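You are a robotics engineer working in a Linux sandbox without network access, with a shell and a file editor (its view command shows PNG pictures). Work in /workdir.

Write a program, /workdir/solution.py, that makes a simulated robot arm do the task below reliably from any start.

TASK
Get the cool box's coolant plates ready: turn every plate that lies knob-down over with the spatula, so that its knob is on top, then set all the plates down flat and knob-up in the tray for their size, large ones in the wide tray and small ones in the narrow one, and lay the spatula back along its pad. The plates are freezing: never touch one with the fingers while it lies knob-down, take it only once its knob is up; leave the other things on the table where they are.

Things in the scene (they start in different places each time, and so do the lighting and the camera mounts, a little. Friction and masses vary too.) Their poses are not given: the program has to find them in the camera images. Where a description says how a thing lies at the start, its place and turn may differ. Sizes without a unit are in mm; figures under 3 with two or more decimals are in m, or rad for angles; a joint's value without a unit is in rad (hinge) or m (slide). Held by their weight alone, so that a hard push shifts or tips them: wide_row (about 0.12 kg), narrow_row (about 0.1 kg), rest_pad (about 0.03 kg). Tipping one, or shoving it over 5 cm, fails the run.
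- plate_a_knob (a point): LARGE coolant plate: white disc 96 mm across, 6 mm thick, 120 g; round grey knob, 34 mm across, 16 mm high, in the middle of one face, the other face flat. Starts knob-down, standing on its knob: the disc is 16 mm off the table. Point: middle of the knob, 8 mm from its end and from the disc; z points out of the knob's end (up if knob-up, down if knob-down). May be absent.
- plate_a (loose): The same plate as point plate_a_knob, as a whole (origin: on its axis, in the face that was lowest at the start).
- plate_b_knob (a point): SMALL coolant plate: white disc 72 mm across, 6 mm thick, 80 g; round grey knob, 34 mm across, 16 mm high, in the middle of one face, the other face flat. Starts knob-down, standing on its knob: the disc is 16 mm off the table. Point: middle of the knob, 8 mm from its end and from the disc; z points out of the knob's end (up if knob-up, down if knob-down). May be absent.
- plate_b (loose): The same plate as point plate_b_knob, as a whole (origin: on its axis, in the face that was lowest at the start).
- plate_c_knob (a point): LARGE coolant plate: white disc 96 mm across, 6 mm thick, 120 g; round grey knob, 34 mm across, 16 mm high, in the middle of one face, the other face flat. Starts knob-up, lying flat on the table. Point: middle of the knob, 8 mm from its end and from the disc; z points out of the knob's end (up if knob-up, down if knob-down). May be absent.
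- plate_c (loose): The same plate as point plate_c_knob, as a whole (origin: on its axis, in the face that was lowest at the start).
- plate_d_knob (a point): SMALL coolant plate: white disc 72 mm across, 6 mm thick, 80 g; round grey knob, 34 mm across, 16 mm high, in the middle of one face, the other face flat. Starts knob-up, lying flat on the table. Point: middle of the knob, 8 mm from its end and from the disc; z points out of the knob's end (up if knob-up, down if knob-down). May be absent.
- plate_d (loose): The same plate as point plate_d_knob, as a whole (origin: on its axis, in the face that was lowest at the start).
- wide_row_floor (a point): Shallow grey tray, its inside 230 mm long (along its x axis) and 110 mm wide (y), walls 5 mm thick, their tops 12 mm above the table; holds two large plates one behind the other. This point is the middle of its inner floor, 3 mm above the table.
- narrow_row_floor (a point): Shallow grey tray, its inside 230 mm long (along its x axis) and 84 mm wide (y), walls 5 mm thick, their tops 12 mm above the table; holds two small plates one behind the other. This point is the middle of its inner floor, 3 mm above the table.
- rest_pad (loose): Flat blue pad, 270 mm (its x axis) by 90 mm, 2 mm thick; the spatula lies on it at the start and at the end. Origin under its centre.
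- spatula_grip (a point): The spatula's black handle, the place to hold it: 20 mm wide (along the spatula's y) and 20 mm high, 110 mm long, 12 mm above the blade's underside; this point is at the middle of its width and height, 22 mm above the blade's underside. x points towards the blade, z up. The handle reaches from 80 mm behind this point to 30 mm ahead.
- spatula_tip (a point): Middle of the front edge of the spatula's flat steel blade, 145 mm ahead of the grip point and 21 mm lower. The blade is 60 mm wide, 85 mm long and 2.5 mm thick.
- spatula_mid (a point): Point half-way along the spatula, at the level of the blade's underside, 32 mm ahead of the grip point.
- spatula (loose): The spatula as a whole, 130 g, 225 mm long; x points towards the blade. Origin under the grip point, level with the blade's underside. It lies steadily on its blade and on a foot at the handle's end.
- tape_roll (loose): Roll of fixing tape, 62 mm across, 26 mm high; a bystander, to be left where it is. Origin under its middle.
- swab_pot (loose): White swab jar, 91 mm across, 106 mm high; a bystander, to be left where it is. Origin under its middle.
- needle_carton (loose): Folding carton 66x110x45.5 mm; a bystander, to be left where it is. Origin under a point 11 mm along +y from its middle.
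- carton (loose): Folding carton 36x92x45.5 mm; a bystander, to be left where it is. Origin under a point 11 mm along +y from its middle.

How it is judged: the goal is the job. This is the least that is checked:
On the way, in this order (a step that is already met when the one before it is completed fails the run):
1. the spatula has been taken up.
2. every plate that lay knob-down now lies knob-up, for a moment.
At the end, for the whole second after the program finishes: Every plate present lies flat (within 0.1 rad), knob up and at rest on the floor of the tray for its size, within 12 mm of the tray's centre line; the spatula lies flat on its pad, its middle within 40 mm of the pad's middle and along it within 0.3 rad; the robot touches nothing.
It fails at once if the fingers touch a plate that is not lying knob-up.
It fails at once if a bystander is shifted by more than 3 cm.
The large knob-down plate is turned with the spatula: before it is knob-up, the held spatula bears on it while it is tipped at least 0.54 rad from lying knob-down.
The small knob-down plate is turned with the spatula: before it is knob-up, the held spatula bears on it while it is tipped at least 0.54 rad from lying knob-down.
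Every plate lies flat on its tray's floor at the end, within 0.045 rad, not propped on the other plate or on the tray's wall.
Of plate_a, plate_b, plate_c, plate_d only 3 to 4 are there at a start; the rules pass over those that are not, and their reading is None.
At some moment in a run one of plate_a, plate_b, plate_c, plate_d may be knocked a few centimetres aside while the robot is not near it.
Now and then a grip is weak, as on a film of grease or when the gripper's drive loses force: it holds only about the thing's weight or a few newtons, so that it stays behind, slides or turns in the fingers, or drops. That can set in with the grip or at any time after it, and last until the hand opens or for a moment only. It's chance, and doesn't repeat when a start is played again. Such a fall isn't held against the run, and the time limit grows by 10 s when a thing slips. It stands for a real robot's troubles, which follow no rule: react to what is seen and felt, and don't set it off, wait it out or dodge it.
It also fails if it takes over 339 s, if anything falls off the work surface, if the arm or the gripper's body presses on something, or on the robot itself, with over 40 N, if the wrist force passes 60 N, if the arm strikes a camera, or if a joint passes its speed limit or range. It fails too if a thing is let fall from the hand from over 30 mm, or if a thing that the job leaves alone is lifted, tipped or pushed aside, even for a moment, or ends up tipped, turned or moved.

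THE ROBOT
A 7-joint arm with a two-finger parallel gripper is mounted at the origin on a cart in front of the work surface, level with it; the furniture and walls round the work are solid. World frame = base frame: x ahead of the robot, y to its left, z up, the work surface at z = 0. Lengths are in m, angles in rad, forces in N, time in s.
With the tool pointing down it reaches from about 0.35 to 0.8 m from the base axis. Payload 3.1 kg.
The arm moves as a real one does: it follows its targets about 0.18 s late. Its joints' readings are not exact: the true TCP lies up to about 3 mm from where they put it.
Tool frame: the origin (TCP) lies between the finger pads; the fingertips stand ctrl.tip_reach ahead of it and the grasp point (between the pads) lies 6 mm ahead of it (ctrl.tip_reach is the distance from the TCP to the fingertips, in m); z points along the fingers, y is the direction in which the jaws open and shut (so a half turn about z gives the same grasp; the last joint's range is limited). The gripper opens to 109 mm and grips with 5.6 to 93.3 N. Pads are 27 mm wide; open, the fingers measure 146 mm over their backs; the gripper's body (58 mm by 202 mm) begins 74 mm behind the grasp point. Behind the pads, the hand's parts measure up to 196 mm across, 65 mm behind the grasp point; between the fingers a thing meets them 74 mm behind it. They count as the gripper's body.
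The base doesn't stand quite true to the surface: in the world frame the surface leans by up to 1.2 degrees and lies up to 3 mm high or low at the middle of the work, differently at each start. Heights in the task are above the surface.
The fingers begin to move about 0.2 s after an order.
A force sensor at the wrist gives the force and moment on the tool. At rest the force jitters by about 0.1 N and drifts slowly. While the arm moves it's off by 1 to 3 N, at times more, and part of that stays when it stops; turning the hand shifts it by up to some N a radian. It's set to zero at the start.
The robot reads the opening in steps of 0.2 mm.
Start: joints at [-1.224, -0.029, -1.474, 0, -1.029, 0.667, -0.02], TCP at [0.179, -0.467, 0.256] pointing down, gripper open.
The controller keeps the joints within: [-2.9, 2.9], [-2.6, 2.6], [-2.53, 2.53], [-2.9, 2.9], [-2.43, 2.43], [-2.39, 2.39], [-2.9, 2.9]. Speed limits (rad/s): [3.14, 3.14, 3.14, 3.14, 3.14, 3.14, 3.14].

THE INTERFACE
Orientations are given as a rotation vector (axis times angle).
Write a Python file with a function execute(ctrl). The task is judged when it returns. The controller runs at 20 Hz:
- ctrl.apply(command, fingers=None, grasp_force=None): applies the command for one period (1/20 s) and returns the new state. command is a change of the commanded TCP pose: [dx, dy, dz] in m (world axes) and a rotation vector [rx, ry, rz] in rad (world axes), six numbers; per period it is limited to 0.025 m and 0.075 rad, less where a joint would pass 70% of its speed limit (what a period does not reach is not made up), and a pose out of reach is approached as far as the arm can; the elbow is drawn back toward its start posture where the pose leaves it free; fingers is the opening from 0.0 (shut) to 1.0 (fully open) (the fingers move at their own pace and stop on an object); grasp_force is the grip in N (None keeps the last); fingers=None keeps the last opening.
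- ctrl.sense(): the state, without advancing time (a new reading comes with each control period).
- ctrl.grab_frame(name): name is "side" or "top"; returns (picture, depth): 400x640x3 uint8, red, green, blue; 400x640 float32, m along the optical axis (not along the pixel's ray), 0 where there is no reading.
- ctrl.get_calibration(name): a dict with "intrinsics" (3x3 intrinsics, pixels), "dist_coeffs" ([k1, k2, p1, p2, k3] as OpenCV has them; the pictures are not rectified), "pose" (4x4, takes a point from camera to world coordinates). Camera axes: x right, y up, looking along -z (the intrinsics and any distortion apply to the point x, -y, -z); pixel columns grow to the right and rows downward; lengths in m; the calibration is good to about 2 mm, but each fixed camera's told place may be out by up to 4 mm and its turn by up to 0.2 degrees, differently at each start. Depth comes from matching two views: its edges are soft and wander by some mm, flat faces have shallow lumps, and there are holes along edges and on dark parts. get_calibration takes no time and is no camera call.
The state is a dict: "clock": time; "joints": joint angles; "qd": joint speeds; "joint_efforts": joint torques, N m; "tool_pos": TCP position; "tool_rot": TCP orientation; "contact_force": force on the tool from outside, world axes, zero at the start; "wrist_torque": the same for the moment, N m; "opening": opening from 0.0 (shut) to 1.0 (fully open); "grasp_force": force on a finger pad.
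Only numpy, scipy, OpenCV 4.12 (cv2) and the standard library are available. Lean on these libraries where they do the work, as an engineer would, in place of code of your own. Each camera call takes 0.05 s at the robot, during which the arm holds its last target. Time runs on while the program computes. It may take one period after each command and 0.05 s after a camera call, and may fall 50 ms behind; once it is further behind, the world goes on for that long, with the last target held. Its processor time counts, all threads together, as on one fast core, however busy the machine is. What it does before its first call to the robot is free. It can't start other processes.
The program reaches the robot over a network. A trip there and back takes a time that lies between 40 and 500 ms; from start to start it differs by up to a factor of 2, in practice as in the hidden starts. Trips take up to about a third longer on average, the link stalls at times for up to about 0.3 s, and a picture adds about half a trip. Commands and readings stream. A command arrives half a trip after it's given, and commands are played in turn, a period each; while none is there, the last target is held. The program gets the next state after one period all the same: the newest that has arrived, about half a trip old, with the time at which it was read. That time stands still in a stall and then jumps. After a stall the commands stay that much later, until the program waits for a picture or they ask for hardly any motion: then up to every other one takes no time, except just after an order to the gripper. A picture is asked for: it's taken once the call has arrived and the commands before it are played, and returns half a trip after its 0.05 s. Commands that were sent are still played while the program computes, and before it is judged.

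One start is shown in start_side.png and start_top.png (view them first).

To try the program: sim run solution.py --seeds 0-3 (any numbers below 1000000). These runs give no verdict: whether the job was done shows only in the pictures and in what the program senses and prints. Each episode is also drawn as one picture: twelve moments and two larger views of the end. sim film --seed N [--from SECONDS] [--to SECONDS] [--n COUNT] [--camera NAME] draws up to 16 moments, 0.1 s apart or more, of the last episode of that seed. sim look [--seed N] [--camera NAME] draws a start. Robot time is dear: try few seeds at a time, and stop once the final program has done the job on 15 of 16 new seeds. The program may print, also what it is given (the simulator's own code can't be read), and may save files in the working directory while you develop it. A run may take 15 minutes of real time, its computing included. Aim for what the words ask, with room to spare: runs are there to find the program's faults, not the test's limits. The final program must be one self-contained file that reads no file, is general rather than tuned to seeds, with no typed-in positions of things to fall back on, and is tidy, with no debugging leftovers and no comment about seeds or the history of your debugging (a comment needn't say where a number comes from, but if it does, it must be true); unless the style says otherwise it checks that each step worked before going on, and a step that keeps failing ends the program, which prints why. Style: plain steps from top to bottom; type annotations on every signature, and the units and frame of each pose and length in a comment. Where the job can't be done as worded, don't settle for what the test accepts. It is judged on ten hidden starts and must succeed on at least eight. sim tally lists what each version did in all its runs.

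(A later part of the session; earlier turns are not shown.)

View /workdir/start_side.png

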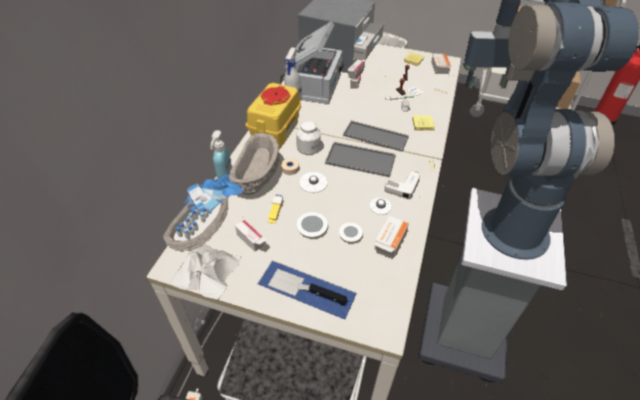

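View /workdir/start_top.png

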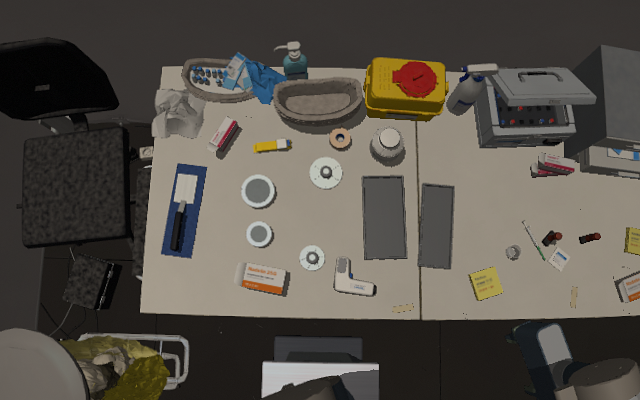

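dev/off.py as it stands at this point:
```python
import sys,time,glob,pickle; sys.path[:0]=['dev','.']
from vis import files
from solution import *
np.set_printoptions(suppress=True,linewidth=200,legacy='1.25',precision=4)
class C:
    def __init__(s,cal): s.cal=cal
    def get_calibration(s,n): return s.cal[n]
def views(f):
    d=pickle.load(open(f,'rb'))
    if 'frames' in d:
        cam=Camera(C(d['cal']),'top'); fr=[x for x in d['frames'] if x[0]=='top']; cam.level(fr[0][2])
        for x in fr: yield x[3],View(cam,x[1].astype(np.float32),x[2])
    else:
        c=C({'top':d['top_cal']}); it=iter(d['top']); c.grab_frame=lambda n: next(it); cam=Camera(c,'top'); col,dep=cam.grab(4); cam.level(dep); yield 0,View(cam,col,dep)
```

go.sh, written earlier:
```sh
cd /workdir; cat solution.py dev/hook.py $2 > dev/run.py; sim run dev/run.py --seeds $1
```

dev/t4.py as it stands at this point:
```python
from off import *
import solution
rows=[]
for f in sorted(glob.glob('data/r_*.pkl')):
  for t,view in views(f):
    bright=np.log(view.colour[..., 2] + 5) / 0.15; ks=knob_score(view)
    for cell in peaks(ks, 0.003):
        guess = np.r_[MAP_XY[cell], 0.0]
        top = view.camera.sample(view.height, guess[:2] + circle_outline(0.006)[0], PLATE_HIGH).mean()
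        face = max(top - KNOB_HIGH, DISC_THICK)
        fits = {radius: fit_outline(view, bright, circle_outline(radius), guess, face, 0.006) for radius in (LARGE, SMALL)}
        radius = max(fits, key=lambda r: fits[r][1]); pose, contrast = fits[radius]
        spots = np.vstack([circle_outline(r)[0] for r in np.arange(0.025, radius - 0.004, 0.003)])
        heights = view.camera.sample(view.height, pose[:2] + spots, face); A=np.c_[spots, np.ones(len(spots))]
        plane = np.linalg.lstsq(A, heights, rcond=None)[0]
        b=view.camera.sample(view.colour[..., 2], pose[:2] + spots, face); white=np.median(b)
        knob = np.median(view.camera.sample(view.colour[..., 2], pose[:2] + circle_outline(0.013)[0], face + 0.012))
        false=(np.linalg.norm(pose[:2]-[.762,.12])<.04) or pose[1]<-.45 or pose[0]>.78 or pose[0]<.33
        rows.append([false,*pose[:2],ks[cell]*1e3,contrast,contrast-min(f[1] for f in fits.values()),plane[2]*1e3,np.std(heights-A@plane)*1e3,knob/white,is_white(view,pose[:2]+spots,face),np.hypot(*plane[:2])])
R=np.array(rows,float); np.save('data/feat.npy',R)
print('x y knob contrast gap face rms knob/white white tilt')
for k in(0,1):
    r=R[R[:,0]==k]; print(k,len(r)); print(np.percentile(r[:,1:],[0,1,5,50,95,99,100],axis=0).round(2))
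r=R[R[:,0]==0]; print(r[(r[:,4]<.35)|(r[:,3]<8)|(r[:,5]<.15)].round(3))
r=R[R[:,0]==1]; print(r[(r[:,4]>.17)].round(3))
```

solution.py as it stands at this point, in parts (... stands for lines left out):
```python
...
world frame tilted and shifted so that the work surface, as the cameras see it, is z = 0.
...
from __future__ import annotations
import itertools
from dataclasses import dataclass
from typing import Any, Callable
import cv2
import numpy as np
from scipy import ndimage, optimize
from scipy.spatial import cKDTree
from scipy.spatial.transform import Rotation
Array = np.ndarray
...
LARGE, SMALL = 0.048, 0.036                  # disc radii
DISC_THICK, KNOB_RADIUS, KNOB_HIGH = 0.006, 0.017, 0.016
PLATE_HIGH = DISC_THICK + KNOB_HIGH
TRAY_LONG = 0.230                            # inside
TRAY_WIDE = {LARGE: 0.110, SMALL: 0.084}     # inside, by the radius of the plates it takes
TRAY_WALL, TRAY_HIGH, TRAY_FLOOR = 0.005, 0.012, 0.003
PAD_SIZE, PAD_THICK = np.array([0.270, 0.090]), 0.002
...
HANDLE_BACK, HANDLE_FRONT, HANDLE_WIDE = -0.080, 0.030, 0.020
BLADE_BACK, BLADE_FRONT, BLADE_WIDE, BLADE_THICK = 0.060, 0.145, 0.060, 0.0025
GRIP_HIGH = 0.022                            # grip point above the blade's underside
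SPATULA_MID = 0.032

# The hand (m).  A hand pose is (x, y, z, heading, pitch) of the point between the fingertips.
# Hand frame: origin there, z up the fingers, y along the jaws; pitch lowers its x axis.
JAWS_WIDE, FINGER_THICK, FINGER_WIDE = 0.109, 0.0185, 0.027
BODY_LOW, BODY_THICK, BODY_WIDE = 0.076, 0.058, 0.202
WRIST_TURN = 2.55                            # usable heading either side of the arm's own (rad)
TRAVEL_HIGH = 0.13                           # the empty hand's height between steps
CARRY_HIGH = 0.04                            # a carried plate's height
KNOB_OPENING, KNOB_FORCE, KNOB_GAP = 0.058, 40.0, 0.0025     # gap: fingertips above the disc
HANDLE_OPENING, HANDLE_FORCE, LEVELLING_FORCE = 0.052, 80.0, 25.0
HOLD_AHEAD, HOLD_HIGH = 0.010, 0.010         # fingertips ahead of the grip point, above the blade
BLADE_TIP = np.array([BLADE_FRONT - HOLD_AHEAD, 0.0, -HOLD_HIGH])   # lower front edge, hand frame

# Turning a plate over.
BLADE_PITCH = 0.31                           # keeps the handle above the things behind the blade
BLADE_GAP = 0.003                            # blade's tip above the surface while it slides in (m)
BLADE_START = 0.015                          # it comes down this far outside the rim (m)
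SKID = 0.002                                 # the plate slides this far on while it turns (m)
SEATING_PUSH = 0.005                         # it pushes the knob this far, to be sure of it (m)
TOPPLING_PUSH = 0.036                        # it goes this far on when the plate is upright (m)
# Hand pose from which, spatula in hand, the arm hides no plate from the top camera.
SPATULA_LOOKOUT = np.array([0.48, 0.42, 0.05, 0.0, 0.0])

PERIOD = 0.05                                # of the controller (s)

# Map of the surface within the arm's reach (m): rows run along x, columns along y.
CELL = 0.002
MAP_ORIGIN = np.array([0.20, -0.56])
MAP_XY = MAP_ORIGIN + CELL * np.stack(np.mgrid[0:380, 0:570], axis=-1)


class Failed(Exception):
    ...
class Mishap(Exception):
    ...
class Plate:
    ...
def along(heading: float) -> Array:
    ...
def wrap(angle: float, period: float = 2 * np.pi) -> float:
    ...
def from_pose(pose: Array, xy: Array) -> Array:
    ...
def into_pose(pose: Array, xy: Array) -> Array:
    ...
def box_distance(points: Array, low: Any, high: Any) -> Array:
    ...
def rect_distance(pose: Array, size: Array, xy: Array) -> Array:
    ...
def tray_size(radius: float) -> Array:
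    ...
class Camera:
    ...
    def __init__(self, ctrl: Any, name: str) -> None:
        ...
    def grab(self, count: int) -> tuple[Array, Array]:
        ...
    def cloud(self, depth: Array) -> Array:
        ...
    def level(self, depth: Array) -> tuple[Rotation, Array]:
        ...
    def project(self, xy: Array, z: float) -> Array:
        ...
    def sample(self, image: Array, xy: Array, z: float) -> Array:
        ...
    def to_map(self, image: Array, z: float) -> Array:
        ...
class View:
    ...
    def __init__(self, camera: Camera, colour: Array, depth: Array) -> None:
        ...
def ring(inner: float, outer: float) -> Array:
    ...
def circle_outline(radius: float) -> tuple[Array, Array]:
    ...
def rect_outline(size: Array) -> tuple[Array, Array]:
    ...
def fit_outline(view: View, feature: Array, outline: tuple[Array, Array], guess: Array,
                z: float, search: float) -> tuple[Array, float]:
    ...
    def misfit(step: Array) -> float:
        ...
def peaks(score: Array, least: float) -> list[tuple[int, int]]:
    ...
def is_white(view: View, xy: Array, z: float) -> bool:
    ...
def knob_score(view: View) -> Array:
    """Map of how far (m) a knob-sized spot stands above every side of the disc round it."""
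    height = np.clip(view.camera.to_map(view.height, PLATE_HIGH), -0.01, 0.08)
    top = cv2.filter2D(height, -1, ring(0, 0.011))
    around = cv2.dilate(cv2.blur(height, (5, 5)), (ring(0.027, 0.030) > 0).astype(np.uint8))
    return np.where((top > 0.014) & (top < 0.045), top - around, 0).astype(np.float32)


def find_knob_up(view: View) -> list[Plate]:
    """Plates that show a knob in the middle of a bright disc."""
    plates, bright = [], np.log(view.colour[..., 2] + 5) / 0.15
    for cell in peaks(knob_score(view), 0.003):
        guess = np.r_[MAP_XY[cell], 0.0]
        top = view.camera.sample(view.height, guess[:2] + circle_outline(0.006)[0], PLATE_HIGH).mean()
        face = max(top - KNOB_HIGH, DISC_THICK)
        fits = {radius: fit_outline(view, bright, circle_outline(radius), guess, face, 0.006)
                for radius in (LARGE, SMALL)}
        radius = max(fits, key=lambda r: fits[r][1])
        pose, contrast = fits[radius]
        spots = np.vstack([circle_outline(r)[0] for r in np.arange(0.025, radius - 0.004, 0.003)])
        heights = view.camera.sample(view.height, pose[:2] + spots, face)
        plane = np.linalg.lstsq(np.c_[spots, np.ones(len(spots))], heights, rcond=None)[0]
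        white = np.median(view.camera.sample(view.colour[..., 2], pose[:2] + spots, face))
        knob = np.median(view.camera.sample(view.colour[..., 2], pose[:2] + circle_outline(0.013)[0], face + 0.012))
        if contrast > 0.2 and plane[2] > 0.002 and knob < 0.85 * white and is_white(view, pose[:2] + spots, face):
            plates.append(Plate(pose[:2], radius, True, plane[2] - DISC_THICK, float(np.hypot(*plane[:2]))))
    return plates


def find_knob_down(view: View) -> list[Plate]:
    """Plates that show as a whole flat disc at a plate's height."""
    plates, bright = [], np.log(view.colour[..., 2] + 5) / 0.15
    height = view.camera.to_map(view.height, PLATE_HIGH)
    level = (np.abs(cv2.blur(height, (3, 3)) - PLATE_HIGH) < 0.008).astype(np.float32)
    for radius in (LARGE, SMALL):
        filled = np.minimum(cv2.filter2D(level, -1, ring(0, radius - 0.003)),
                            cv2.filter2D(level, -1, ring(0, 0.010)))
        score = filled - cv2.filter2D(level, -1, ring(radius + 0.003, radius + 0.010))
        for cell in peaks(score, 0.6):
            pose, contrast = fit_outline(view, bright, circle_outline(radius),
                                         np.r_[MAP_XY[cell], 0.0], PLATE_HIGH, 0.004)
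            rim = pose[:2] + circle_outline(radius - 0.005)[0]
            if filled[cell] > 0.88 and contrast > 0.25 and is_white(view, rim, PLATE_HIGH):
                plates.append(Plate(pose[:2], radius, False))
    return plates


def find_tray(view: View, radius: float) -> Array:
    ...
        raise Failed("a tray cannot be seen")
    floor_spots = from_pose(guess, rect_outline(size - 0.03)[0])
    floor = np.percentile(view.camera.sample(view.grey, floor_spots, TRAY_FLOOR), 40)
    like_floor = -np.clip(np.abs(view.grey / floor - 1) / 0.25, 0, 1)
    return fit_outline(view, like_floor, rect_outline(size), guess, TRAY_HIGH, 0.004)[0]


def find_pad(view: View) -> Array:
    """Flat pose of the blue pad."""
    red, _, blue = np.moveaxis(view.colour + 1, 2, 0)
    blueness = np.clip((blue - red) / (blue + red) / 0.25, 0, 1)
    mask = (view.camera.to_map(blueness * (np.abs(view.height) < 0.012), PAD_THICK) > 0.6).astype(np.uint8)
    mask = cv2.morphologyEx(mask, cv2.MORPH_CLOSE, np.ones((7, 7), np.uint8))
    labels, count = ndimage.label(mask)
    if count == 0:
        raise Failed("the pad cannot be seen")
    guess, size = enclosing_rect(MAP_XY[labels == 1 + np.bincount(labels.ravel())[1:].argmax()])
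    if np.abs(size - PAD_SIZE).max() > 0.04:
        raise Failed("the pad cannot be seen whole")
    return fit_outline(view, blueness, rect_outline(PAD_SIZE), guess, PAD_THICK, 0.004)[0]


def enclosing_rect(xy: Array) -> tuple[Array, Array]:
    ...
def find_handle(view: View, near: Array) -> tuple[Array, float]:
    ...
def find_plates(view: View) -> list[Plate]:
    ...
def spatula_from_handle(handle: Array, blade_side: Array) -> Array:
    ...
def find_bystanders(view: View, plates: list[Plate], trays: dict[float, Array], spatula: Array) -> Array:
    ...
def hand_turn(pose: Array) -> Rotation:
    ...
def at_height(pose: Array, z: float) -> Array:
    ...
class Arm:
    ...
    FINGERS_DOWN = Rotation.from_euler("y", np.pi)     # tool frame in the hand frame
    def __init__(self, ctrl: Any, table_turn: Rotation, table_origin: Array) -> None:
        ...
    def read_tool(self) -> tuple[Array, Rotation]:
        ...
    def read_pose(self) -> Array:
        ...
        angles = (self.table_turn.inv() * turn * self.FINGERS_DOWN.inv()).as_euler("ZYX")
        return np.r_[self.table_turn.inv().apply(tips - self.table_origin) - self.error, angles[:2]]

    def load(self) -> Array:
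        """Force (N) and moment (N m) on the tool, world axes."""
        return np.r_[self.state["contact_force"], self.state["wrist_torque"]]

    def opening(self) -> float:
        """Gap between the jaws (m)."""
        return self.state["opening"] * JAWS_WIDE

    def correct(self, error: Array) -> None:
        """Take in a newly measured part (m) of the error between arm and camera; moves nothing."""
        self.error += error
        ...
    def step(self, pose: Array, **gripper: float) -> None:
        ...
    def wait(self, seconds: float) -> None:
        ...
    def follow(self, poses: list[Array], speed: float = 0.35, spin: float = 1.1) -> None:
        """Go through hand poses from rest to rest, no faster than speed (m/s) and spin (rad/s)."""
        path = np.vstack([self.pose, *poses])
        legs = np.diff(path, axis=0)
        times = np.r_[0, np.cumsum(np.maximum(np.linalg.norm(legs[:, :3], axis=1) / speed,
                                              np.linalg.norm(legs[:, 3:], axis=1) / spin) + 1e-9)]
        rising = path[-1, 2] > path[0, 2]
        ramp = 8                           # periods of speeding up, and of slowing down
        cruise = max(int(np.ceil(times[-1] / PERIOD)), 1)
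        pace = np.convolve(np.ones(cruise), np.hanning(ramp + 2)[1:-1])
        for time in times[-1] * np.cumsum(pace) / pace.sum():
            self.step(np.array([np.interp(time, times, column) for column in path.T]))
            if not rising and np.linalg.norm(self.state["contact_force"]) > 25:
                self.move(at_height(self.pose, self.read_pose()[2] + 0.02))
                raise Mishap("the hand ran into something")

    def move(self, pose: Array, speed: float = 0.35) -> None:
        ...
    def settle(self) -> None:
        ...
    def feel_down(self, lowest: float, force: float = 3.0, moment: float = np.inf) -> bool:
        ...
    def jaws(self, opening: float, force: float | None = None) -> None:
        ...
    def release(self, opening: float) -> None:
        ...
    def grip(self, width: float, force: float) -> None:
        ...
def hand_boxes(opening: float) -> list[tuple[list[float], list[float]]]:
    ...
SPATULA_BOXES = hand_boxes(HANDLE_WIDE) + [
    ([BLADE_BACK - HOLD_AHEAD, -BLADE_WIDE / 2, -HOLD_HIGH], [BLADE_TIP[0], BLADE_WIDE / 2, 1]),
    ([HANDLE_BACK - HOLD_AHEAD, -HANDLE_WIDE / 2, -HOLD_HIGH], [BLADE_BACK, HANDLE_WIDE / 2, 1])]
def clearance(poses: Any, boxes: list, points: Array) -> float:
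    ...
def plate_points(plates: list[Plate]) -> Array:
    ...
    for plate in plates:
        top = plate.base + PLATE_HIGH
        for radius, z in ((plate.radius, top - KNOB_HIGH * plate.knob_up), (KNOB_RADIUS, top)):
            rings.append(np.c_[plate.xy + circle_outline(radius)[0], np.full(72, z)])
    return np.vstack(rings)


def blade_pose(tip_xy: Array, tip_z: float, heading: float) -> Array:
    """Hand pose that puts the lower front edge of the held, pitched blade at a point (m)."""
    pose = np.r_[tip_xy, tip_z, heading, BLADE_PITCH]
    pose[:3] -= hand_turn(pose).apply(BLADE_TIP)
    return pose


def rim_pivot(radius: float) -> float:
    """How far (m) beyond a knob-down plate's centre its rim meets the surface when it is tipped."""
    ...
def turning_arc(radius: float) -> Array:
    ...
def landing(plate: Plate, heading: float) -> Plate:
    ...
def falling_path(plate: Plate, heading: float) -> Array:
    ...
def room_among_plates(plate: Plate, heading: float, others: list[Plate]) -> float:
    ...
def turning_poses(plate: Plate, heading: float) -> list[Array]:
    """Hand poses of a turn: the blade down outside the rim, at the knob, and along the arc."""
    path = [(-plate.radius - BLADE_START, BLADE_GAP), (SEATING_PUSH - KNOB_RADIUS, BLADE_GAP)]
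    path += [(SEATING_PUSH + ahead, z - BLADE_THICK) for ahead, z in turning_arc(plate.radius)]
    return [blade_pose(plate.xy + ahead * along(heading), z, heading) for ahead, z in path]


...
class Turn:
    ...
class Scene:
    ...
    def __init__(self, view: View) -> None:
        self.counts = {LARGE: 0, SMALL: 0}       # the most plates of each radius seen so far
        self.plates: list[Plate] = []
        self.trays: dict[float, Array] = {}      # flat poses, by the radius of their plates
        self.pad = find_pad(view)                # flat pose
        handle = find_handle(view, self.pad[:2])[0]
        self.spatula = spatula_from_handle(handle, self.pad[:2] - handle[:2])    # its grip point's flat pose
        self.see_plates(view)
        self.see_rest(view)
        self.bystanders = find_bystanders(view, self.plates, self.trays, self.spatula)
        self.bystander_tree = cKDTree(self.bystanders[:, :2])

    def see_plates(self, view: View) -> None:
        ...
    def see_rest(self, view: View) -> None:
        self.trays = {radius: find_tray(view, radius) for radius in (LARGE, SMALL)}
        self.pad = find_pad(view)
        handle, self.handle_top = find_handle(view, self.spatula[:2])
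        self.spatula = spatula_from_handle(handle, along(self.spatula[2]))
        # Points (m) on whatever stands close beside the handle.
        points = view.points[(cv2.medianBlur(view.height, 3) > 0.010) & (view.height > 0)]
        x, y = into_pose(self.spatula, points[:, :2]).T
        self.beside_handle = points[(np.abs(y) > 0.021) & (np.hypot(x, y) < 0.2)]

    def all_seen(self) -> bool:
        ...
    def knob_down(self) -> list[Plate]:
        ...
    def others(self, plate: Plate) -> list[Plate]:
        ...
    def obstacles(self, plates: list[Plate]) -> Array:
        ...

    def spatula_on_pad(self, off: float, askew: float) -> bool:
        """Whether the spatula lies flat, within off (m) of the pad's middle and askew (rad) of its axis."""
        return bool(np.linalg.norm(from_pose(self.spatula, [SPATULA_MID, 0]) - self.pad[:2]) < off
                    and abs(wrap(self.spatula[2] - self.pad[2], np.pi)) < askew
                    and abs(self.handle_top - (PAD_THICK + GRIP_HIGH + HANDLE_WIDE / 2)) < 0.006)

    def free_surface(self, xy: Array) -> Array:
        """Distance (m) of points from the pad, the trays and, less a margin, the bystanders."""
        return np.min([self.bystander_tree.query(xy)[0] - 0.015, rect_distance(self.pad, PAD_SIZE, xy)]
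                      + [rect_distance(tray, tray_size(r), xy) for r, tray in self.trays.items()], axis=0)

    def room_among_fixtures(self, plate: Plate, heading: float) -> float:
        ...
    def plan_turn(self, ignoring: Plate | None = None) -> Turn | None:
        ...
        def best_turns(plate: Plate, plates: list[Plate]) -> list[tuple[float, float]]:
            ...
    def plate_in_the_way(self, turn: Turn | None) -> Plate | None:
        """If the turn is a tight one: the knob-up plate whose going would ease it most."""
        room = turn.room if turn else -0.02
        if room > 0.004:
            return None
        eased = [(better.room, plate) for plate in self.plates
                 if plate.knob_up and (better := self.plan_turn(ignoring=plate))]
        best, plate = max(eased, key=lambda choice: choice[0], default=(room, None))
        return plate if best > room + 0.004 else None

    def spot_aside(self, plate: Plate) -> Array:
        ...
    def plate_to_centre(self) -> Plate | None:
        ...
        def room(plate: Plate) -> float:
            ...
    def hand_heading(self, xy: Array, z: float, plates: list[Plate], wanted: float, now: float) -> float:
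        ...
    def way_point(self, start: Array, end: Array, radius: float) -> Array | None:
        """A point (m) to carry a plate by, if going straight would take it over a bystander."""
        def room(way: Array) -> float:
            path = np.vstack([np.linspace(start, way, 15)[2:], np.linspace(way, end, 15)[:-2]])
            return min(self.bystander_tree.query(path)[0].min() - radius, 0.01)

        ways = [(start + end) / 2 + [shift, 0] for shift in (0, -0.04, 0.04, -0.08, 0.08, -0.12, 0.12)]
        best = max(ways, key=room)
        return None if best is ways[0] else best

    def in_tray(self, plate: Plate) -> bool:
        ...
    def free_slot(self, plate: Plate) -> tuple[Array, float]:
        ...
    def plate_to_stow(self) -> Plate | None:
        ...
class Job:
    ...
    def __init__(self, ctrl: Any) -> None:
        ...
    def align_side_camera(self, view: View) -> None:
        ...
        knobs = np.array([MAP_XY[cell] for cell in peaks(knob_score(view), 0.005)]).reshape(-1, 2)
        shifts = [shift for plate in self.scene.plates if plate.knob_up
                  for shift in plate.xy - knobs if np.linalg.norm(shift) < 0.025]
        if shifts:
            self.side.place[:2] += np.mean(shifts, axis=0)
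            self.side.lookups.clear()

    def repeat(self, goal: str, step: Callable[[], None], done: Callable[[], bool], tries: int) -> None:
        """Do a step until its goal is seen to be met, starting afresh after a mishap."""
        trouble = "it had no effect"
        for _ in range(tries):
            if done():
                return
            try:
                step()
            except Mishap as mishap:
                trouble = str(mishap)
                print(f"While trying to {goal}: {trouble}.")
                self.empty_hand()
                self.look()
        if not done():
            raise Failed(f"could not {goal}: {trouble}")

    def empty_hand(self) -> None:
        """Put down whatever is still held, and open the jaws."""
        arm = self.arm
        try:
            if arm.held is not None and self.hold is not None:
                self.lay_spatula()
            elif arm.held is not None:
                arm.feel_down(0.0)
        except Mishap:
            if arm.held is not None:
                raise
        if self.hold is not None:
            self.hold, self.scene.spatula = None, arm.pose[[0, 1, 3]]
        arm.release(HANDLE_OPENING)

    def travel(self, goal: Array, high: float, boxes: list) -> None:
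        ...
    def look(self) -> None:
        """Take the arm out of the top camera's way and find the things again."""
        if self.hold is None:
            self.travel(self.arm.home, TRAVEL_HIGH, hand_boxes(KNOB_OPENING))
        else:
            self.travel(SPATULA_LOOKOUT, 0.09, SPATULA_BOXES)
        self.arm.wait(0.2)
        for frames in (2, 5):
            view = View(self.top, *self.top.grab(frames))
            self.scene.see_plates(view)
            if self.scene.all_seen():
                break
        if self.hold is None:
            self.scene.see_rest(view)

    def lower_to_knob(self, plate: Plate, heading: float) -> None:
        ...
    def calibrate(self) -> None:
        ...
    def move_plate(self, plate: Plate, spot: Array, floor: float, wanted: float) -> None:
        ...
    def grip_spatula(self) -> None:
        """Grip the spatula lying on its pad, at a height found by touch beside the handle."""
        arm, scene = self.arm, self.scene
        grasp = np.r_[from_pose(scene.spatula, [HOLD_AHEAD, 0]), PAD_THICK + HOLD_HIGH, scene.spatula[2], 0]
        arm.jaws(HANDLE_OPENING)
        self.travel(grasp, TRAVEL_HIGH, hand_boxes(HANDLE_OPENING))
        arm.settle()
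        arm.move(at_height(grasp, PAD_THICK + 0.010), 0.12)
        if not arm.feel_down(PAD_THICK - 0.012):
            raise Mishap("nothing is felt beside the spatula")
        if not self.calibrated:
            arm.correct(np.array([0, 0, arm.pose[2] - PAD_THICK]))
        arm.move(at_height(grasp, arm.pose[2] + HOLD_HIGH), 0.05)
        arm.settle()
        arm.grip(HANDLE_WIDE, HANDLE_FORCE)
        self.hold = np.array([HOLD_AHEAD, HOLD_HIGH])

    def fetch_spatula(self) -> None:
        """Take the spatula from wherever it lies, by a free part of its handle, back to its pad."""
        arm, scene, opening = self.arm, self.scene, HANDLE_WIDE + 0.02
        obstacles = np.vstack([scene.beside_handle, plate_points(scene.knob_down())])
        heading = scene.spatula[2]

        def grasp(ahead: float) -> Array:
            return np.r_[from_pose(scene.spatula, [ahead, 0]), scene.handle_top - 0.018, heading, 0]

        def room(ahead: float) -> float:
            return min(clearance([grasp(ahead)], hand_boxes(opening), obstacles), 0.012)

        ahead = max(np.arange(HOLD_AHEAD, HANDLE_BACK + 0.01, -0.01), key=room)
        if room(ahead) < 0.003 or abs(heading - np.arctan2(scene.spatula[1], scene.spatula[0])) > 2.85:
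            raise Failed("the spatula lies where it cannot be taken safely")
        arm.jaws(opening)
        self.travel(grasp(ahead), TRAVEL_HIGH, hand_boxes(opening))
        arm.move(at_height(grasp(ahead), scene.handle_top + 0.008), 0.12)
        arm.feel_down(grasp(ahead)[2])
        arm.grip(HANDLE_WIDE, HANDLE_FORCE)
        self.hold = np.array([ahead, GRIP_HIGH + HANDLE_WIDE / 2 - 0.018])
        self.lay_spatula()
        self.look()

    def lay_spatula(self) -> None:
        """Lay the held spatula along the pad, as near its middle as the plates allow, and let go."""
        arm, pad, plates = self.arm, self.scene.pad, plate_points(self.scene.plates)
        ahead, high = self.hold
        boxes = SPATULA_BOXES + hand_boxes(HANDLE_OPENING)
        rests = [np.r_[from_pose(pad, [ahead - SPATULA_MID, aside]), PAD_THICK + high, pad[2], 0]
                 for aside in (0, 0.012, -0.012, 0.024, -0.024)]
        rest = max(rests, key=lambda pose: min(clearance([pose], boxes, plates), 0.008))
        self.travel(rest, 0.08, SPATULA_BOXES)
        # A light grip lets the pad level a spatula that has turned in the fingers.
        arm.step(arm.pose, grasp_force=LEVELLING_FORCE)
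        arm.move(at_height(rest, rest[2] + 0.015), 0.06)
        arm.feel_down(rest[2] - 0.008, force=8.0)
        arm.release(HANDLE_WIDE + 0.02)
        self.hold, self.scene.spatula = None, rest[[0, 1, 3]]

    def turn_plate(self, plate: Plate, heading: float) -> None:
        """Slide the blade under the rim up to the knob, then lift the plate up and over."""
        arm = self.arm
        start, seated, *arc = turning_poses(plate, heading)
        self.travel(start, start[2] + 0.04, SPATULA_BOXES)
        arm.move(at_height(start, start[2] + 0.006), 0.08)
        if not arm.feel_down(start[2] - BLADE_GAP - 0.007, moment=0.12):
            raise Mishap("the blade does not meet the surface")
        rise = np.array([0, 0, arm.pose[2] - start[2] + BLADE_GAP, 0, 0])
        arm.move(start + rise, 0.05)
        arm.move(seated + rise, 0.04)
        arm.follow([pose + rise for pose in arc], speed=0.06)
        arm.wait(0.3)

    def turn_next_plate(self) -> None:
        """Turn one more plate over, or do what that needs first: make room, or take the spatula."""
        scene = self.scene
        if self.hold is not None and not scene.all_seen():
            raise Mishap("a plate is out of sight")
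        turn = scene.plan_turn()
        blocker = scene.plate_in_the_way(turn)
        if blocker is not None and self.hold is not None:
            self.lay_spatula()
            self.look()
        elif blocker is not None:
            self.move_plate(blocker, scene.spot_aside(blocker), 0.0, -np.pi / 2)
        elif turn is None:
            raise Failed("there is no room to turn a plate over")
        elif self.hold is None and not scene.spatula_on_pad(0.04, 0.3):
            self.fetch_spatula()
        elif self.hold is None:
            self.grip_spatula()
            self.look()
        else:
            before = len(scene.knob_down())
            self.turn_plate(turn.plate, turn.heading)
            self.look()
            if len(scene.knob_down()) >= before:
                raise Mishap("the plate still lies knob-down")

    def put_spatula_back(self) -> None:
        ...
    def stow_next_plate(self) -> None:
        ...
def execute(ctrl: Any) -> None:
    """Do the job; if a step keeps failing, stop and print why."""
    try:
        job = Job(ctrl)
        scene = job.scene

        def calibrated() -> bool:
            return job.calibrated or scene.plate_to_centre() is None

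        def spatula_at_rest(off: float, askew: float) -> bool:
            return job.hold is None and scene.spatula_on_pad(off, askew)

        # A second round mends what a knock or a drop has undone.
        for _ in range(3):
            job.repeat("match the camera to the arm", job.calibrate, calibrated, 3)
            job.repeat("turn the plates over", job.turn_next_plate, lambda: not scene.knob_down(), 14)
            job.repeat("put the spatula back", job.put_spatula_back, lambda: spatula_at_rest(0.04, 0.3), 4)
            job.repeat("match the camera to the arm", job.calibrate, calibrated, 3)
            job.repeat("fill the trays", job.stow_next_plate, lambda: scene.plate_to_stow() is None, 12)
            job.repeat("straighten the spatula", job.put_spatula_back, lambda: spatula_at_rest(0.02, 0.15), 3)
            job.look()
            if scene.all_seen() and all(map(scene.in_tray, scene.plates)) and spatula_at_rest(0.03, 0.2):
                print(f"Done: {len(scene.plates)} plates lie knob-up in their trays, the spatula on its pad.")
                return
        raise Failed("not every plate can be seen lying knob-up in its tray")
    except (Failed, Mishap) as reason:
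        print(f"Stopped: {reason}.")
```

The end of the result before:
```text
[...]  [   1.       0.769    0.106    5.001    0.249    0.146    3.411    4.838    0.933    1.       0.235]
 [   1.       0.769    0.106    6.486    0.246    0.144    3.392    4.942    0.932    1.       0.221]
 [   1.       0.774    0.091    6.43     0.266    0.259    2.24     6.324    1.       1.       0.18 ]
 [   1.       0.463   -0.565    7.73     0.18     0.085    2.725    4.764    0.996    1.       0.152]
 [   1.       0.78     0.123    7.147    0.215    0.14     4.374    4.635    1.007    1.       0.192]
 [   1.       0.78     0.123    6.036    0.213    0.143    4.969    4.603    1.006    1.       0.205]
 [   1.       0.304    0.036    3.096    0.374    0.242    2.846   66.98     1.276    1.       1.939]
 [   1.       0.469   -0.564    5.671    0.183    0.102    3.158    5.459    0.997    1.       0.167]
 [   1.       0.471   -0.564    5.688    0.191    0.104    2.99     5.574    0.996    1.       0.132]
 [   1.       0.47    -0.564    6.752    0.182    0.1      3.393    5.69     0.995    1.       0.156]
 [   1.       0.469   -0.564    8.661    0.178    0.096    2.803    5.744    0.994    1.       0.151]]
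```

```bash
cd /workdir; python3 - <<'E'
s=open('solution.py').read()
def rep(a,b):
    global s
    assert s.count(a)==1,(s.count(a),a); s=s.replace(a,b)
a=s.index("def find_knob_up("); b=s.index("def find_knob_down(")
s=s[:a]+'''def find_knob_up(view: View) -> list[Plate]:
    """Plates that show a grey knob in the middle of a flat white disc."""
    plates, blue, sample = [], view.colour[..., 2], view.camera.sample
    bright = np.log(blue + 5) / 0.15
    for cell in peaks(knob_score(view), 0.003):
        guess = np.r_[MAP_XY[cell], 0.0]
        top, inner, outer = (np.median(sample(view.height, guess[:2] + circle_outline(r)[0], z))
                             for r, z in ((0.006, PLATE_HIGH), (0.028, DISC_THICK), (0.042, DISC_THICK)))
        face = max(top - KNOB_HIGH, DISC_THICK)
        fits = {radius: fit_outline(view, bright, circle_outline(radius), guess, face, 0.006)
                for radius in (LARGE, SMALL)}
        # The size: the sharper rim, helped by whether the height steps down at the small one.
        step_down = np.clip((inner - outer) / DISC_THICK, 0, 1)
        radius = LARGE if fits[LARGE][1] - fits[SMALL][1] > 0.3 * (step_down - 0.5) else SMALL
        pose, contrast = fits[radius]
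        spots = np.vstack([circle_outline(r)[0] for r in np.arange(0.025, radius - 0.004, 0.003)])
        terms, heights = np.c_[spots, np.ones(len(spots))], sample(view.height, pose[:2] + spots, face)
        plane = np.linalg.lstsq(terms, heights, rcond=None)[0]
        flat = np.std(heights - terms @ plane) < 0.0028
        knob = np.median(sample(blue, pose[:2] + circle_outline(0.013)[0], face + 0.012))
        if (contrast > (0.15 if flat else 0.45) and plane[2] > 0.002 and is_white(view, pose[:2] + spots, face)
                and knob < 0.9 * np.median(sample(blue, pose[:2] + spots, face))):
            plates.append(Plate(pose[:2], radius, True, plane[2] - DISC_THICK, float(np.hypot(*plane[:2]))))
    return plates


'''+s[b:]
rep('''def find_pad(view: View) -> Array:
    """Flat pose of the blue pad."""''','''def find_pad(view: View) -> Array | None:
    """Flat pose of the blue pad, if its whole outline shows."""''')
rep('''        raise Failed("the pad cannot be seen")\n''','        return None\n')
rep('''> 0.04:
        raise Failed("the pad cannot be seen whole")''','''> 0.02:
        return None''')
rep("""        self.pad = find_pad(view)                # flat pose
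""","""        self.pad = find_pad(view)                # flat pose
        if self.pad is None:
            raise Failed("the pad cannot be seen")
""")
rep("""        self.pad = find_pad(view)
        handle, self""","""        if (pad := find_pad(view)) is not None:
            self.pad = pad
        handle, self""")
# low, level carrying of the spatula
rep('''def blade_pose(tip_xy: Array, tip_z: float, heading: float) -> Array:
    """Hand pose that puts the lower front edge of the held, pitched blade at a point (m)."""
    pose = np.r_[tip_xy, tip_z, heading, BLADE_PITCH]
''','''def blade_pose(tip_xy: Array, tip_z: float, heading: float, pitch: float = BLADE_PITCH) -> Array:
    """Hand pose that puts the lower front edge of the held blade at a point (m)."""
    pose = np.r_[tip_xy, tip_z, heading, pitch]
''')
rep('''    """Hand poses of a turn: the blade down outside the rim, at the knob, and along the arc."""''',
'''    """Hand poses of a turn: the blade down outside the rim, at the knob, and along the arc.

    The spatula levels out as its tip rises, so that the handle stays low.
    """''')
rep('''    return [blade_pose(plate.xy + ahead * along(heading), z, heading) for ahead, z in path]''',
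'''    return [blade_pose(plate.xy + ahead * along(heading), z, heading,
                       np.interp(z, [KNOB_HIGH, 0.09], [BLADE_PITCH, 0.05])) for ahead, z in path]''')
rep("SPATULA_LOOKOUT = np.array([0.48, 0.42, 0.05, 0.0, 0.0])","SPATULA_LOOKOUT = np.array([0.48, 0.42, CARRY_HIGH + HOLD_HIGH, 0.0, 0.0])")
rep("CARRY_HIGH = 0.04                            # a carried plate's height","CARRY_HIGH = 0.037                           # underside of a carried thing: just clears the knobs")
rep("self.travel(SPATULA_LOOKOUT, 0.09, SPATULA_BOXES)","self.travel(SPATULA_LOOKOUT, CARRY_HIGH + HOLD_HIGH, SPATULA_BOXES)")
rep("self.travel(rest, 0.08, SPATULA_BOXES)","self.travel(rest, CARRY_HIGH + high, SPATULA_BOXES)")
rep("""        self.travel(start, start[2] + 0.04, SPATULA_BOXES)
        arm.move(at_height(start, start[2] + 0.006), 0.08)
""","""        tip = plate.xy - (plate.radius + BLADE_START) * along(heading)
        self.travel(blade_pose(tip, CARRY_HIGH, heading, 0.0), CARRY_HIGH + HOLD_HIGH, SPATULA_BOXES)
        arm.follow([at_height(start, start[2] + 0.006)], speed=0.08, spin=0.4)
""")
rep("        rising = path[-1, 2] > path[0, 2]\n","        backing_off = self.pressing()\n")
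rep("""if not rising and np.linalg.norm(self.state["contact_force"]) > 25:""","if self.pressing() and not backing_off:")
rep('''    def opening(self) -> float:
''','''    def pressing(self) -> bool:
        return bool(np.linalg.norm(self.state["contact_force"]) > 28)

    def opening(self) -> float:
''')
a=s.index("    def repeat("); b=s.index("    def empty_hand(")
s=s[:a]+'''    def repeat(self, goal: str, step: Callable[[], None], done: Callable[[], bool]) -> None:
        """Do a step until its goal is seen to be met, starting afresh after a mishap."""
        mishaps = 0
        for _ in range(MOST_STEPS):
            if done():
                return
            try:
                step()
            except Mishap as mishap:
                print(f"While trying to {goal}: {mishap}.")
                self.empty_hand()
                self.look()
                mishaps += 1
                if mishaps > MOST_MISHAPS and not done():
                    raise Failed(f"could not {goal}: {mishap}") from None
        if not done():
            raise Failed(f"could not {goal} in {MOST_STEPS} steps")

'''+s[b:]
rep("# of the controller (s)\n","# of the controller (s)\nMOST_STEPS, MOST_MISHAPS = 12, 4             # towards one goal\n")
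import re
s=re.sub(r"(job\.repeat\(.*), \d+\)\n",r"\1)\n",s)
rep('''        if self.hold is not None and not scene.all_seen():
            raise Mishap("a plate is out of sight")
        turn = scene.plan_turn()
''','''        seen, knob_down = len(scene.plates), len(scene.knob_down())
        turn = scene.plan_turn()
''')
rep('''        elif self.hold is None and not scene.spatula_on_pad(0.04, 0.3):''','''        elif self.hold is None and not scene.spatula_at_hand():''')
rep('''            before = len(scene.knob_down())
''','')
rep('''            if len(scene.knob_down()) >= before:
                raise Mishap("the plate still lies knob-down")
''','''            if len(scene.knob_down()) >= knob_down:
                raise Mishap("the plate still lies knob-down")
        if self.hold is not None and len(scene.plates) < seen:
            raise Mishap("a plate is out of sight")
''')
rep('''    def free_surface(''','''    def spatula_grasp(self) -> Array:
        """Hand pose for the spatula as it lies on its pad."""
        return np.r_[from_pose(self.spatula, [HOLD_AHEAD, 0]), PAD_THICK + HOLD_HIGH, self.spatula[2], 0]

    def spatula_at_hand(self) -> bool:
        """Whether the spatula lies on its pad with no plate where the fingers go."""
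        return self.spatula_on_pad(0.04, 0.3) and clearance(
            [at_height(self.spatula_grasp(), 0)], hand_boxes(HANDLE_OPENING), plate_points(self.plates)) > 0.006

    def free_surface(''')
rep('''        arm, scene = self.arm, self.scene
        grasp = np.r_[from_pose(scene.spatula, [HOLD_AHEAD, 0]), PAD_THICK + HOLD_HIGH, scene.spatula[2], 0]
''','''        arm, grasp = self.arm, self.scene.spatula_grasp()
''')
rep("min(clearance([pose], boxes, plates), 0.008))","min(clearance([at_height(pose, 0.005)], boxes, plates), 0.012))")
rep('''        heading = scene.spatula[2]

''','''        heading = scene.spatula[2]
        if scene.handle_top < GRIP_HIGH + 0.003:
            raise Failed("the spatula has fallen on its back")

''')
rep('''        self.hold = np.array([ahead, GRIP_HIGH + HANDLE_WIDE / 2 - 0.018])
        self.lay_spatula()
        self.look()
''','''        self.hold = np.array([ahead, GRIP_HIGH + HANDLE_WIDE / 2 - 0.018])
        self.lay_spatula()
        self.look()
        if not scene.spatula_on_pad(0.04, 0.3):
            raise Mishap("the spatula does not lie flat on its pad")
''')
rep("# A second round mends","# A further round mends")
open('solution.py','w').write(s)
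E
cat > dev/t5.py <<'E'
from off import *
from multiprocessing import Pool
def one(f):
    return f[-16:],[''.join(sorted(('L' if p.radius==LARGE else 'S')+('^' if p.knob_up else 'v') for p in find_plates(v))) for t,v in views(f)]
for r in Pool(4).imap(one,sorted(glob.glob('data/r_*.pkl'))+files): print(r[0],*r[1])
E
OMP_NUM_THREADS=1 python3 dev/t5.py; sed -i "s/SALT=0; MODES=.*/SALT=0; MODES=['drop']/" dev/inject.py; time bash dev/go.sh 9-12 dev/inject.py | grep -v -e qmax -e ' plan '
```

```text
ta/r_492_408.pkl LvS^Sv LvS^Sv LvS^Sv LvS^Sv LvS^Sv LvS^S^ LvS^S^ LvS^S^ L^S^S^ L^S^S^ L^S^S^ L^S^S^ L^S^S^ L^S^S^
ta/r_500_439.pkl L^LvS^Sv L^LvS^Sv L^LvS^Sv L^LvS^Sv L^LvS^Sv L^LvS^Sv L^L^S^Sv L^L^S^S^
ta/r_514_358.pkl L^LvS^Sv L^LvS^Sv L^LvS^Sv L^LvS^S^ L^L^S^S^
ta/r_524_382.pkl L^LvS^Sv L^LvS^Sv L^LvS^Sv L^LvS^S^ L^L^S^S^
ta/r_526_364.pkl L^S^Sv L^S^Sv L^S^Sv L^S^S^
ta/r_533_350.pkl L^LvSv L^LvSv L^LvSv L^LvSv L^LvSv L^LvSv L^LvSv L^LvSv L^LvSv L^LvSv L^LvSv L^LvSv L^LvSv L^LvSv L^LvSv L^LvSv
ta/r_547_361.pkl L^LvSv L^LvSv L^LvSv L^LvSv L^LvSv L^LvSv L^LvSv L^LvS^ L^L^S^ L^L^S^ L^L^S^ L^L^S^ L^L^S^ L^L^S^
ta/r_548_385.pkl L^LvS^Sv L^LvS^Sv L^LvS^Sv L^LvS^Sv L^LvS^Sv
ta/r_553_337.pkl L^LvS^Sv L^LvS^Sv L^LvS^Sv L^LvS^Sv L^LvS^Sv L^L^S^Sv L^L^S^S^
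ta/r_567_376.pkl L^LvS^Sv L^LvS^Sv L^LvS^Sv L^L^S^Sv L^L^S^S^
ata/g0_47265.pkl L^S^Sv
ata/g1_47466.pkl L^LvS^Sv
ata/g2_47647.pkl L^LvS^Sv
ata/g3_48015.pkl L^LvS^
ata/g4_76762.pkl L^LvS^Sv
ata/g5_76963.pkl L^LvS^Sv
ata/g6_77873.pkl L^LvS^Sv
ata/g7_77975.pkl L^LvS^Sv
ata/g8_88869.pkl LvS^Sv
ata/g9_89042.pkl L^LvSv
ta/g10_89276.pkl L^LvSv
ta/g11_89712.pkl L^LvS^Sv
seed 9: ran (213.52 s, 12.65 s of it while the program computed)
  peaks (forces smoothed over 0.04 s; joint_speed as a share of its limit): {'wrist_N': 20.08, 'joint_speed': 0.43}
  printed:
    1.1 see L^(509,44) Lv(532,224) Sv(661,193) spat [7. 7.] -0.03 h33 pad [533. 350.]
    tag 533_350
    {'spat': [73], 'plate': [53, 113]} drop
    20.2 see L^(515,47) Lv(532,224) Sv(661,193) spat [7. 7.] -0.03 h33 pad [533. 350.]
    20.2 cal [-5.8714 -3.0738 -0.3156]
    33.8 see L^(515,47) Lv(532,224) Sv(661,193) 
    33.8 turn
    37.5 INJECT spat [0.5611 0.0374 0.0477 1.     0.018 ]
    While trying to turn the plates over: the thing in the hand has slipped out.
    42.9 see L^(477,78) Lv(532,224) Sv(661,193) spat [  94. -277.] 1.18 h32 pad [533. 350.]
    42.9 fetch
    65.4 see L^(477,78) Lv(532,224) Sv(661,193) spat [ 1. -1.] -0.00 h34 pad [533. 350.]
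    78.8 see L^(477,78) Lv(532,224) Sv(661,193) 
    78.8 turn
    92.3 see S^(710,267) L^(477,78) Lv(532,224) 
    92.3 turn
    104.4 see S^(710,267) L^(477,78) L^(608,144) 
    114.6 see S^(710,267) L^(477,78) L^(608,144) spat [ 0. -1.] -0.00 h33 pad [533. 350.]
    127.6 INJECT plate [ 0.5898 -0.0609  0.0455 -1.5089  0.    ]
    While trying to fill the trays: the thing in the hand has slipped out.
    132.3 see L^(477,78) L^(608,144) S^(586,-77 b8) spat [ 0. -1.] -0.00 h33 pad [533. 350.]
    144.4 INJECT plate [ 0.56   -0.302   0.0398 -1.509   0.    ]
    While trying to fill the trays: the thing in the hand has slipped out.
    149.2 see L^(477,78) S[-49.2,-0.3] L^(608,144) spat [ 0. -1.] -0.00 h34 pad [533. 350.]
    169.2 see L[-54.3,-5.1] S[-49.2,-0.4] L^(608,144) spat [ 0. -0.] -0.00 h33 pad [533. 350.]
    187.8 see L[-53.8,4.6] S[-49.1,-0.4] L^(608,144) spat [ 0. -0.] -0.00 h32 pad [533. 350.]
    209.0 see L[-54.3,0.2] S[-49.0,-0.6] L[54.7,-1.8] spat [-0. -0.] 0.00 h33 pad [533. 350.]
    210.8 see L[-54.1,-0.0] L[54.6,-1.8] S[-49.1,-0.4] spat [ 0. -1.] -0.00 h33 pad [533. 350.]
    Done: 3 plates lie knob-up in their trays, the spatula on its pad.
    touches 5.7 2.0 14.0! 16.0 2.1 -0.9t -0.7t 12.0 4.7 16.5 6.1 10.9 9.0 11.2 5.8 10.7
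seed 10: ran (248.98 s, 25.0 s of it while the program computed)
  peaks (forces smoothed over 0.04 s; joint_speed as a share of its limit): {'wrist_N': 18.3, 'joint_speed': 0.43}
  printed:
    1.1 see L^(605,-61) S^(450,25) Lv(521,175) Sv(677,109) spat [6. 3.] -0.08 h34 pad [548. 385.]
    tag 548_385
    {'spat': [146], 'plate': [51, 188]} drop
    21.0 see L^(606,-58) S^(450,25) Lv(521,175) Sv(710,103) spat [6. 3.] -0.08 h34 pad [548. 385.]
    21.0 cal [-0.2041 -2.7254 -3.1635]
    36.8 see S^(450,25) L^(606,-59) Lv(521,175) Sv(710,103) 
    36.8 turn
    46.4 INJECT spat [ 0.4707  0.3563  0.0518 -1.3     0.31  ]
    While trying to turn the plates over: the thing in the hand has slipped out.
    52.0 see S^(450,25) L^(606,-58) Lv(521,175) Sv(710,103) spat [-71. -48.] -1.33 h33 pad [548. 385.]
    52.0 fetch
    77.3 see S^(450,25) L^(606,-58) Lv(521,175) Sv(710,103) spat [ 3. -1.] -0.02 h33 pad [548. 385.]
    92.8 see L^(606,-59) S^(450,25) Lv(521,175) Sv(710,103) 
    92.8 turn
    108.7 see L^(605,-58) S^(450,25) L^(548,70) Sv(710,103) 
    108.7 turn
    123.1 see S^(450,25) S^(747,23) L^(606,-58) L^(548,70) 
    133.6 see S^(747,23) S^(450,25) L^(605,-58) L^(548,70) spat [-0. -1.] -0.02 h34 pad [548. 385.]
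    146.3 INJECT plate [ 0.5048 -0.11    0.0625 -0.7396  0.    ]
    While trying to fill the trays: the thing in the hand has slipped out.
    150.7 see S^(506,-126) S^(450,25) L^(606,-59) L^(548,70) spat [-0. -1.] -0.02 h34 pad [548. 385.]
    169.0 see S[-49.4,0.1] L^(605,-58) S^(450,25) L^(548,70) spat [-0. -2.] -0.02 h34 pad [548. 385.]
    178.5 INJECT plate [ 0.6054 -0.0582  0.0151 -1.631   0.    ]
    While trying to fill the trays: the thing in the hand has slipped out.
    183.2 see S[-49.3,-0.1] S^(450,25) L^(605,-58) L^(548,70) spat [-0. -1.] -0.02 h34 pad [548. 385.]
    203.4 see S[-49.6,0.2] L^(605,-58) S[49.6,-0.5] L^(548,70) spat [-0. -1.] -0.02 h33 pad [548. 385.]
    223.4 see S[-49.6,0.3] S[49.8,-0.4] L[-53.8,0.5] L^(548,70) spat [-0. -1.] -0.02 h34 pad [548. 385.]
    244.4 see S[-49.7,0.4] S[49.6,-0.3] L[54.2,0.4] L[-54.0,0.7] spat [-0. -1.] -0.02 h33 pad [548. 385.]
    246.3 see L[54.2,0.4] S[49.6,-0.3] S[-49.4,-0.1] L[-53.8,0.5] spat [-0. -1.] -0.02 h33 pad [548. 385.]
    Done: 4 plates lie knob-up in their trays, the spatula on its pad.
    touches 2.8 0.9 -1.9t 15.0! 15.7 0.8 -2.6t -2.8t 10.7 5.1 5.8 11.1 6.0 5.5 11.2 6.0 12.0 5.7 11.9
seed 11: ran (183.85 s, 17.4 s of it while the program computed)
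  peaks (forces smoothed over 0.04 s; joint_speed as a share of its limit): {'wrist_N': 16.79, 'joint_speed': 0.36}
  printed:
    0.8 see S^(522,51) Lv(418,110) Sv(641,185) spat [-5. -4.] 0.04 h34 pad [492. 408.]
    tag 492_408
    {'spat': [253], 'plate': [88, 221]} drop
    20.3 see S^(516,52) Lv(418,109) Sv(641,185) spat [-5. -4.] 0.04 h33 pad [492. 408.]
    20.3 cal [ 6.0111 -0.791  -5.8751]
    While trying to turn the plates over: the plate is no longer where it was seen.
    28.2 see S^(556,62) Lv(418,109) Sv(640,185) spat [-5. -4.] 0.04 h34 pad [492. 408.]
    43.3 INJECT plate [ 0.67   -0.15    0.0215 -1.0472  0.    ]
    48.4 see S^(670,-149) Lv(418,110) Sv(641,185) spat [-5. -4.] 0.04 h35 pad [492. 408.]
    62.1 see S^(670,-149) Lv(418,110) Sv(640,185) 
    62.1 turn
    75.8 INJECT spat [0.48  0.42  0.047 0.    0.   ]
    75.9 see S^(654,94) S^(670,-149) Lv(418,110) 
    75.9 turn
    While trying to turn the plates over: the thing in the hand has slipped out.
    83.0 see S^(654,94) S^(670,-149) Lv(418,110) spat [ 9. -3.] 0.03 h33 pad [492. 408.]
    96.0 see S^(654,94) S^(669,-149) Lv(418,110) 
    96.0 turn
    110.8 see L^(530,101) S^(654,94) S^(670,-149) 
    120.5 see S^(654,94) L^(530,100) S^(670,-149) spat [ 1. -2.] 0.00 h33 pad [492. 408.]
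    135.7 INJECT plate [ 0.4349 -0.1313  0.0132 -1.6295  0.    ]
    140.0 see L^(530,100) S^(669,-149) S[-49.0,1.3] spat [ 1. -2.] 0.00 h33 pad [492. 408.]
    160.4 see S^(670,-149) S[-49.0,1.3] L[-53.7,1.4] spat [ 1. -2.] 0.00 h33 pad [492. 408.]
    179.6 see L[-53.8,1.7] S[-49.2,1.3] S[50.3,0.3] spat [ 1. -3.] 0.00 h33 pad [492. 408.]
    181.4 see S[50.1,0.4] S[-49.0,1.3] L[-53.8,1.6] spat [ 1. -2.] 0.00 h33 pad [492. 408.]
    Done: 3 plates lie knob-up in their trays, the spatula on its pad.
    touches 0.1 5.5 17.8 1.9 -1.5t 2.0 -2.0t 11.8 5.8 9.5 6.2 10.7 5.4 10.2
seed 12: ran (149.88 s, 6.9 s of it while the program computed)
  peaks (forces smoothed over 0.04 s; joint_speed as a share of its limit): {'wrist_N': 19.16, 'joint_speed': 0.35}
  printed:
    1.0 see S^(683,63) L^(521,38) Sv(469,160) spat [-6. -2.] -0.00 h35 pad [516. 380.]
    tag 516_380
    {'spat': [229], 'plate': [54, 138]} drop
    20.2 see S^(682,63) L^(522,41) Sv(518,166) spat [-6. -2.] -0.00 h35 pad [516. 380.]
    20.2 cal [-0.4287 -3.39   -4.9327]
    32.8 see S^(683,63) L^(522,41) Sv(518,166) 
    32.8 turn
    44.0 INJECT spat [0.4704 0.1459 0.0909 0.4    0.1473]
    While trying to turn the plates over: the thing in the hand has slipped out.
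    48.9 see S^(683,63) L^(522,41) spat [   9. -219.] 0.53 h37 pad [516. 380.]
    48.9 fetch
    71.9 see S^(683,63) S^(600,197) L^(522,41) spat [ 2. -2.] -0.02 h34 pad [516. 380.]
    84.7 INJECT plate [ 0.543  -0.2532  0.0455 -1.6324  0.    ]
    While trying to fill the trays: the thing in the hand has slipped out.
    89.3 see S^(599,197) L^(522,41) S[-49.3,10.6] spat [ 2. -2.] -0.01 h34 pad [516. 380.]
    101.5 INJECT plate [ 0.5375 -0.282   0.0228 -1.6347  0.    ]
    106.2 see S^(600,197) S[-50.7,0.2] L^(522,41) spat [ 2. -2.] -0.01 h33 pad [516. 380.]
    127.1 see S[-50.9,0.5] S[48.4,0.9] L^(522,41) spat [ 2. -2.] -0.01 h34 pad [516. 380.]
    145.7 see L[-54.1,0.9] S[48.6,0.6] S[-51.0,0.4] spat [ 2. -2.] -0.01 h34 pad [516. 380.]
    147.4 see S[48.4,0.9] L[-54.1,1.0] S[-50.8,0.2] spat [ 2. -2.] -0.02 h34 pad [516. 380.]
    Done: 3 plates lie knob-up in their trays, the spatula on its pad.
    touches 1.1 1.5 -1.1t 18.6! 10.7 4.7 14.5 19.7 4.8 10.5 5.9 11.5
seed 9 drawn, picture: /workdir/pics/film_32_9.png
seed 10 drawn, picture: /workdir/pics/film_32_10.png
seed 11 drawn, picture: /workdir/pics/film_32_11.png
seed 12 drawn, picture: /workdir/pics/film_32_12.png
4 run

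real	5m21.801s
user	0m0.027s
sys	0m0.023s
```

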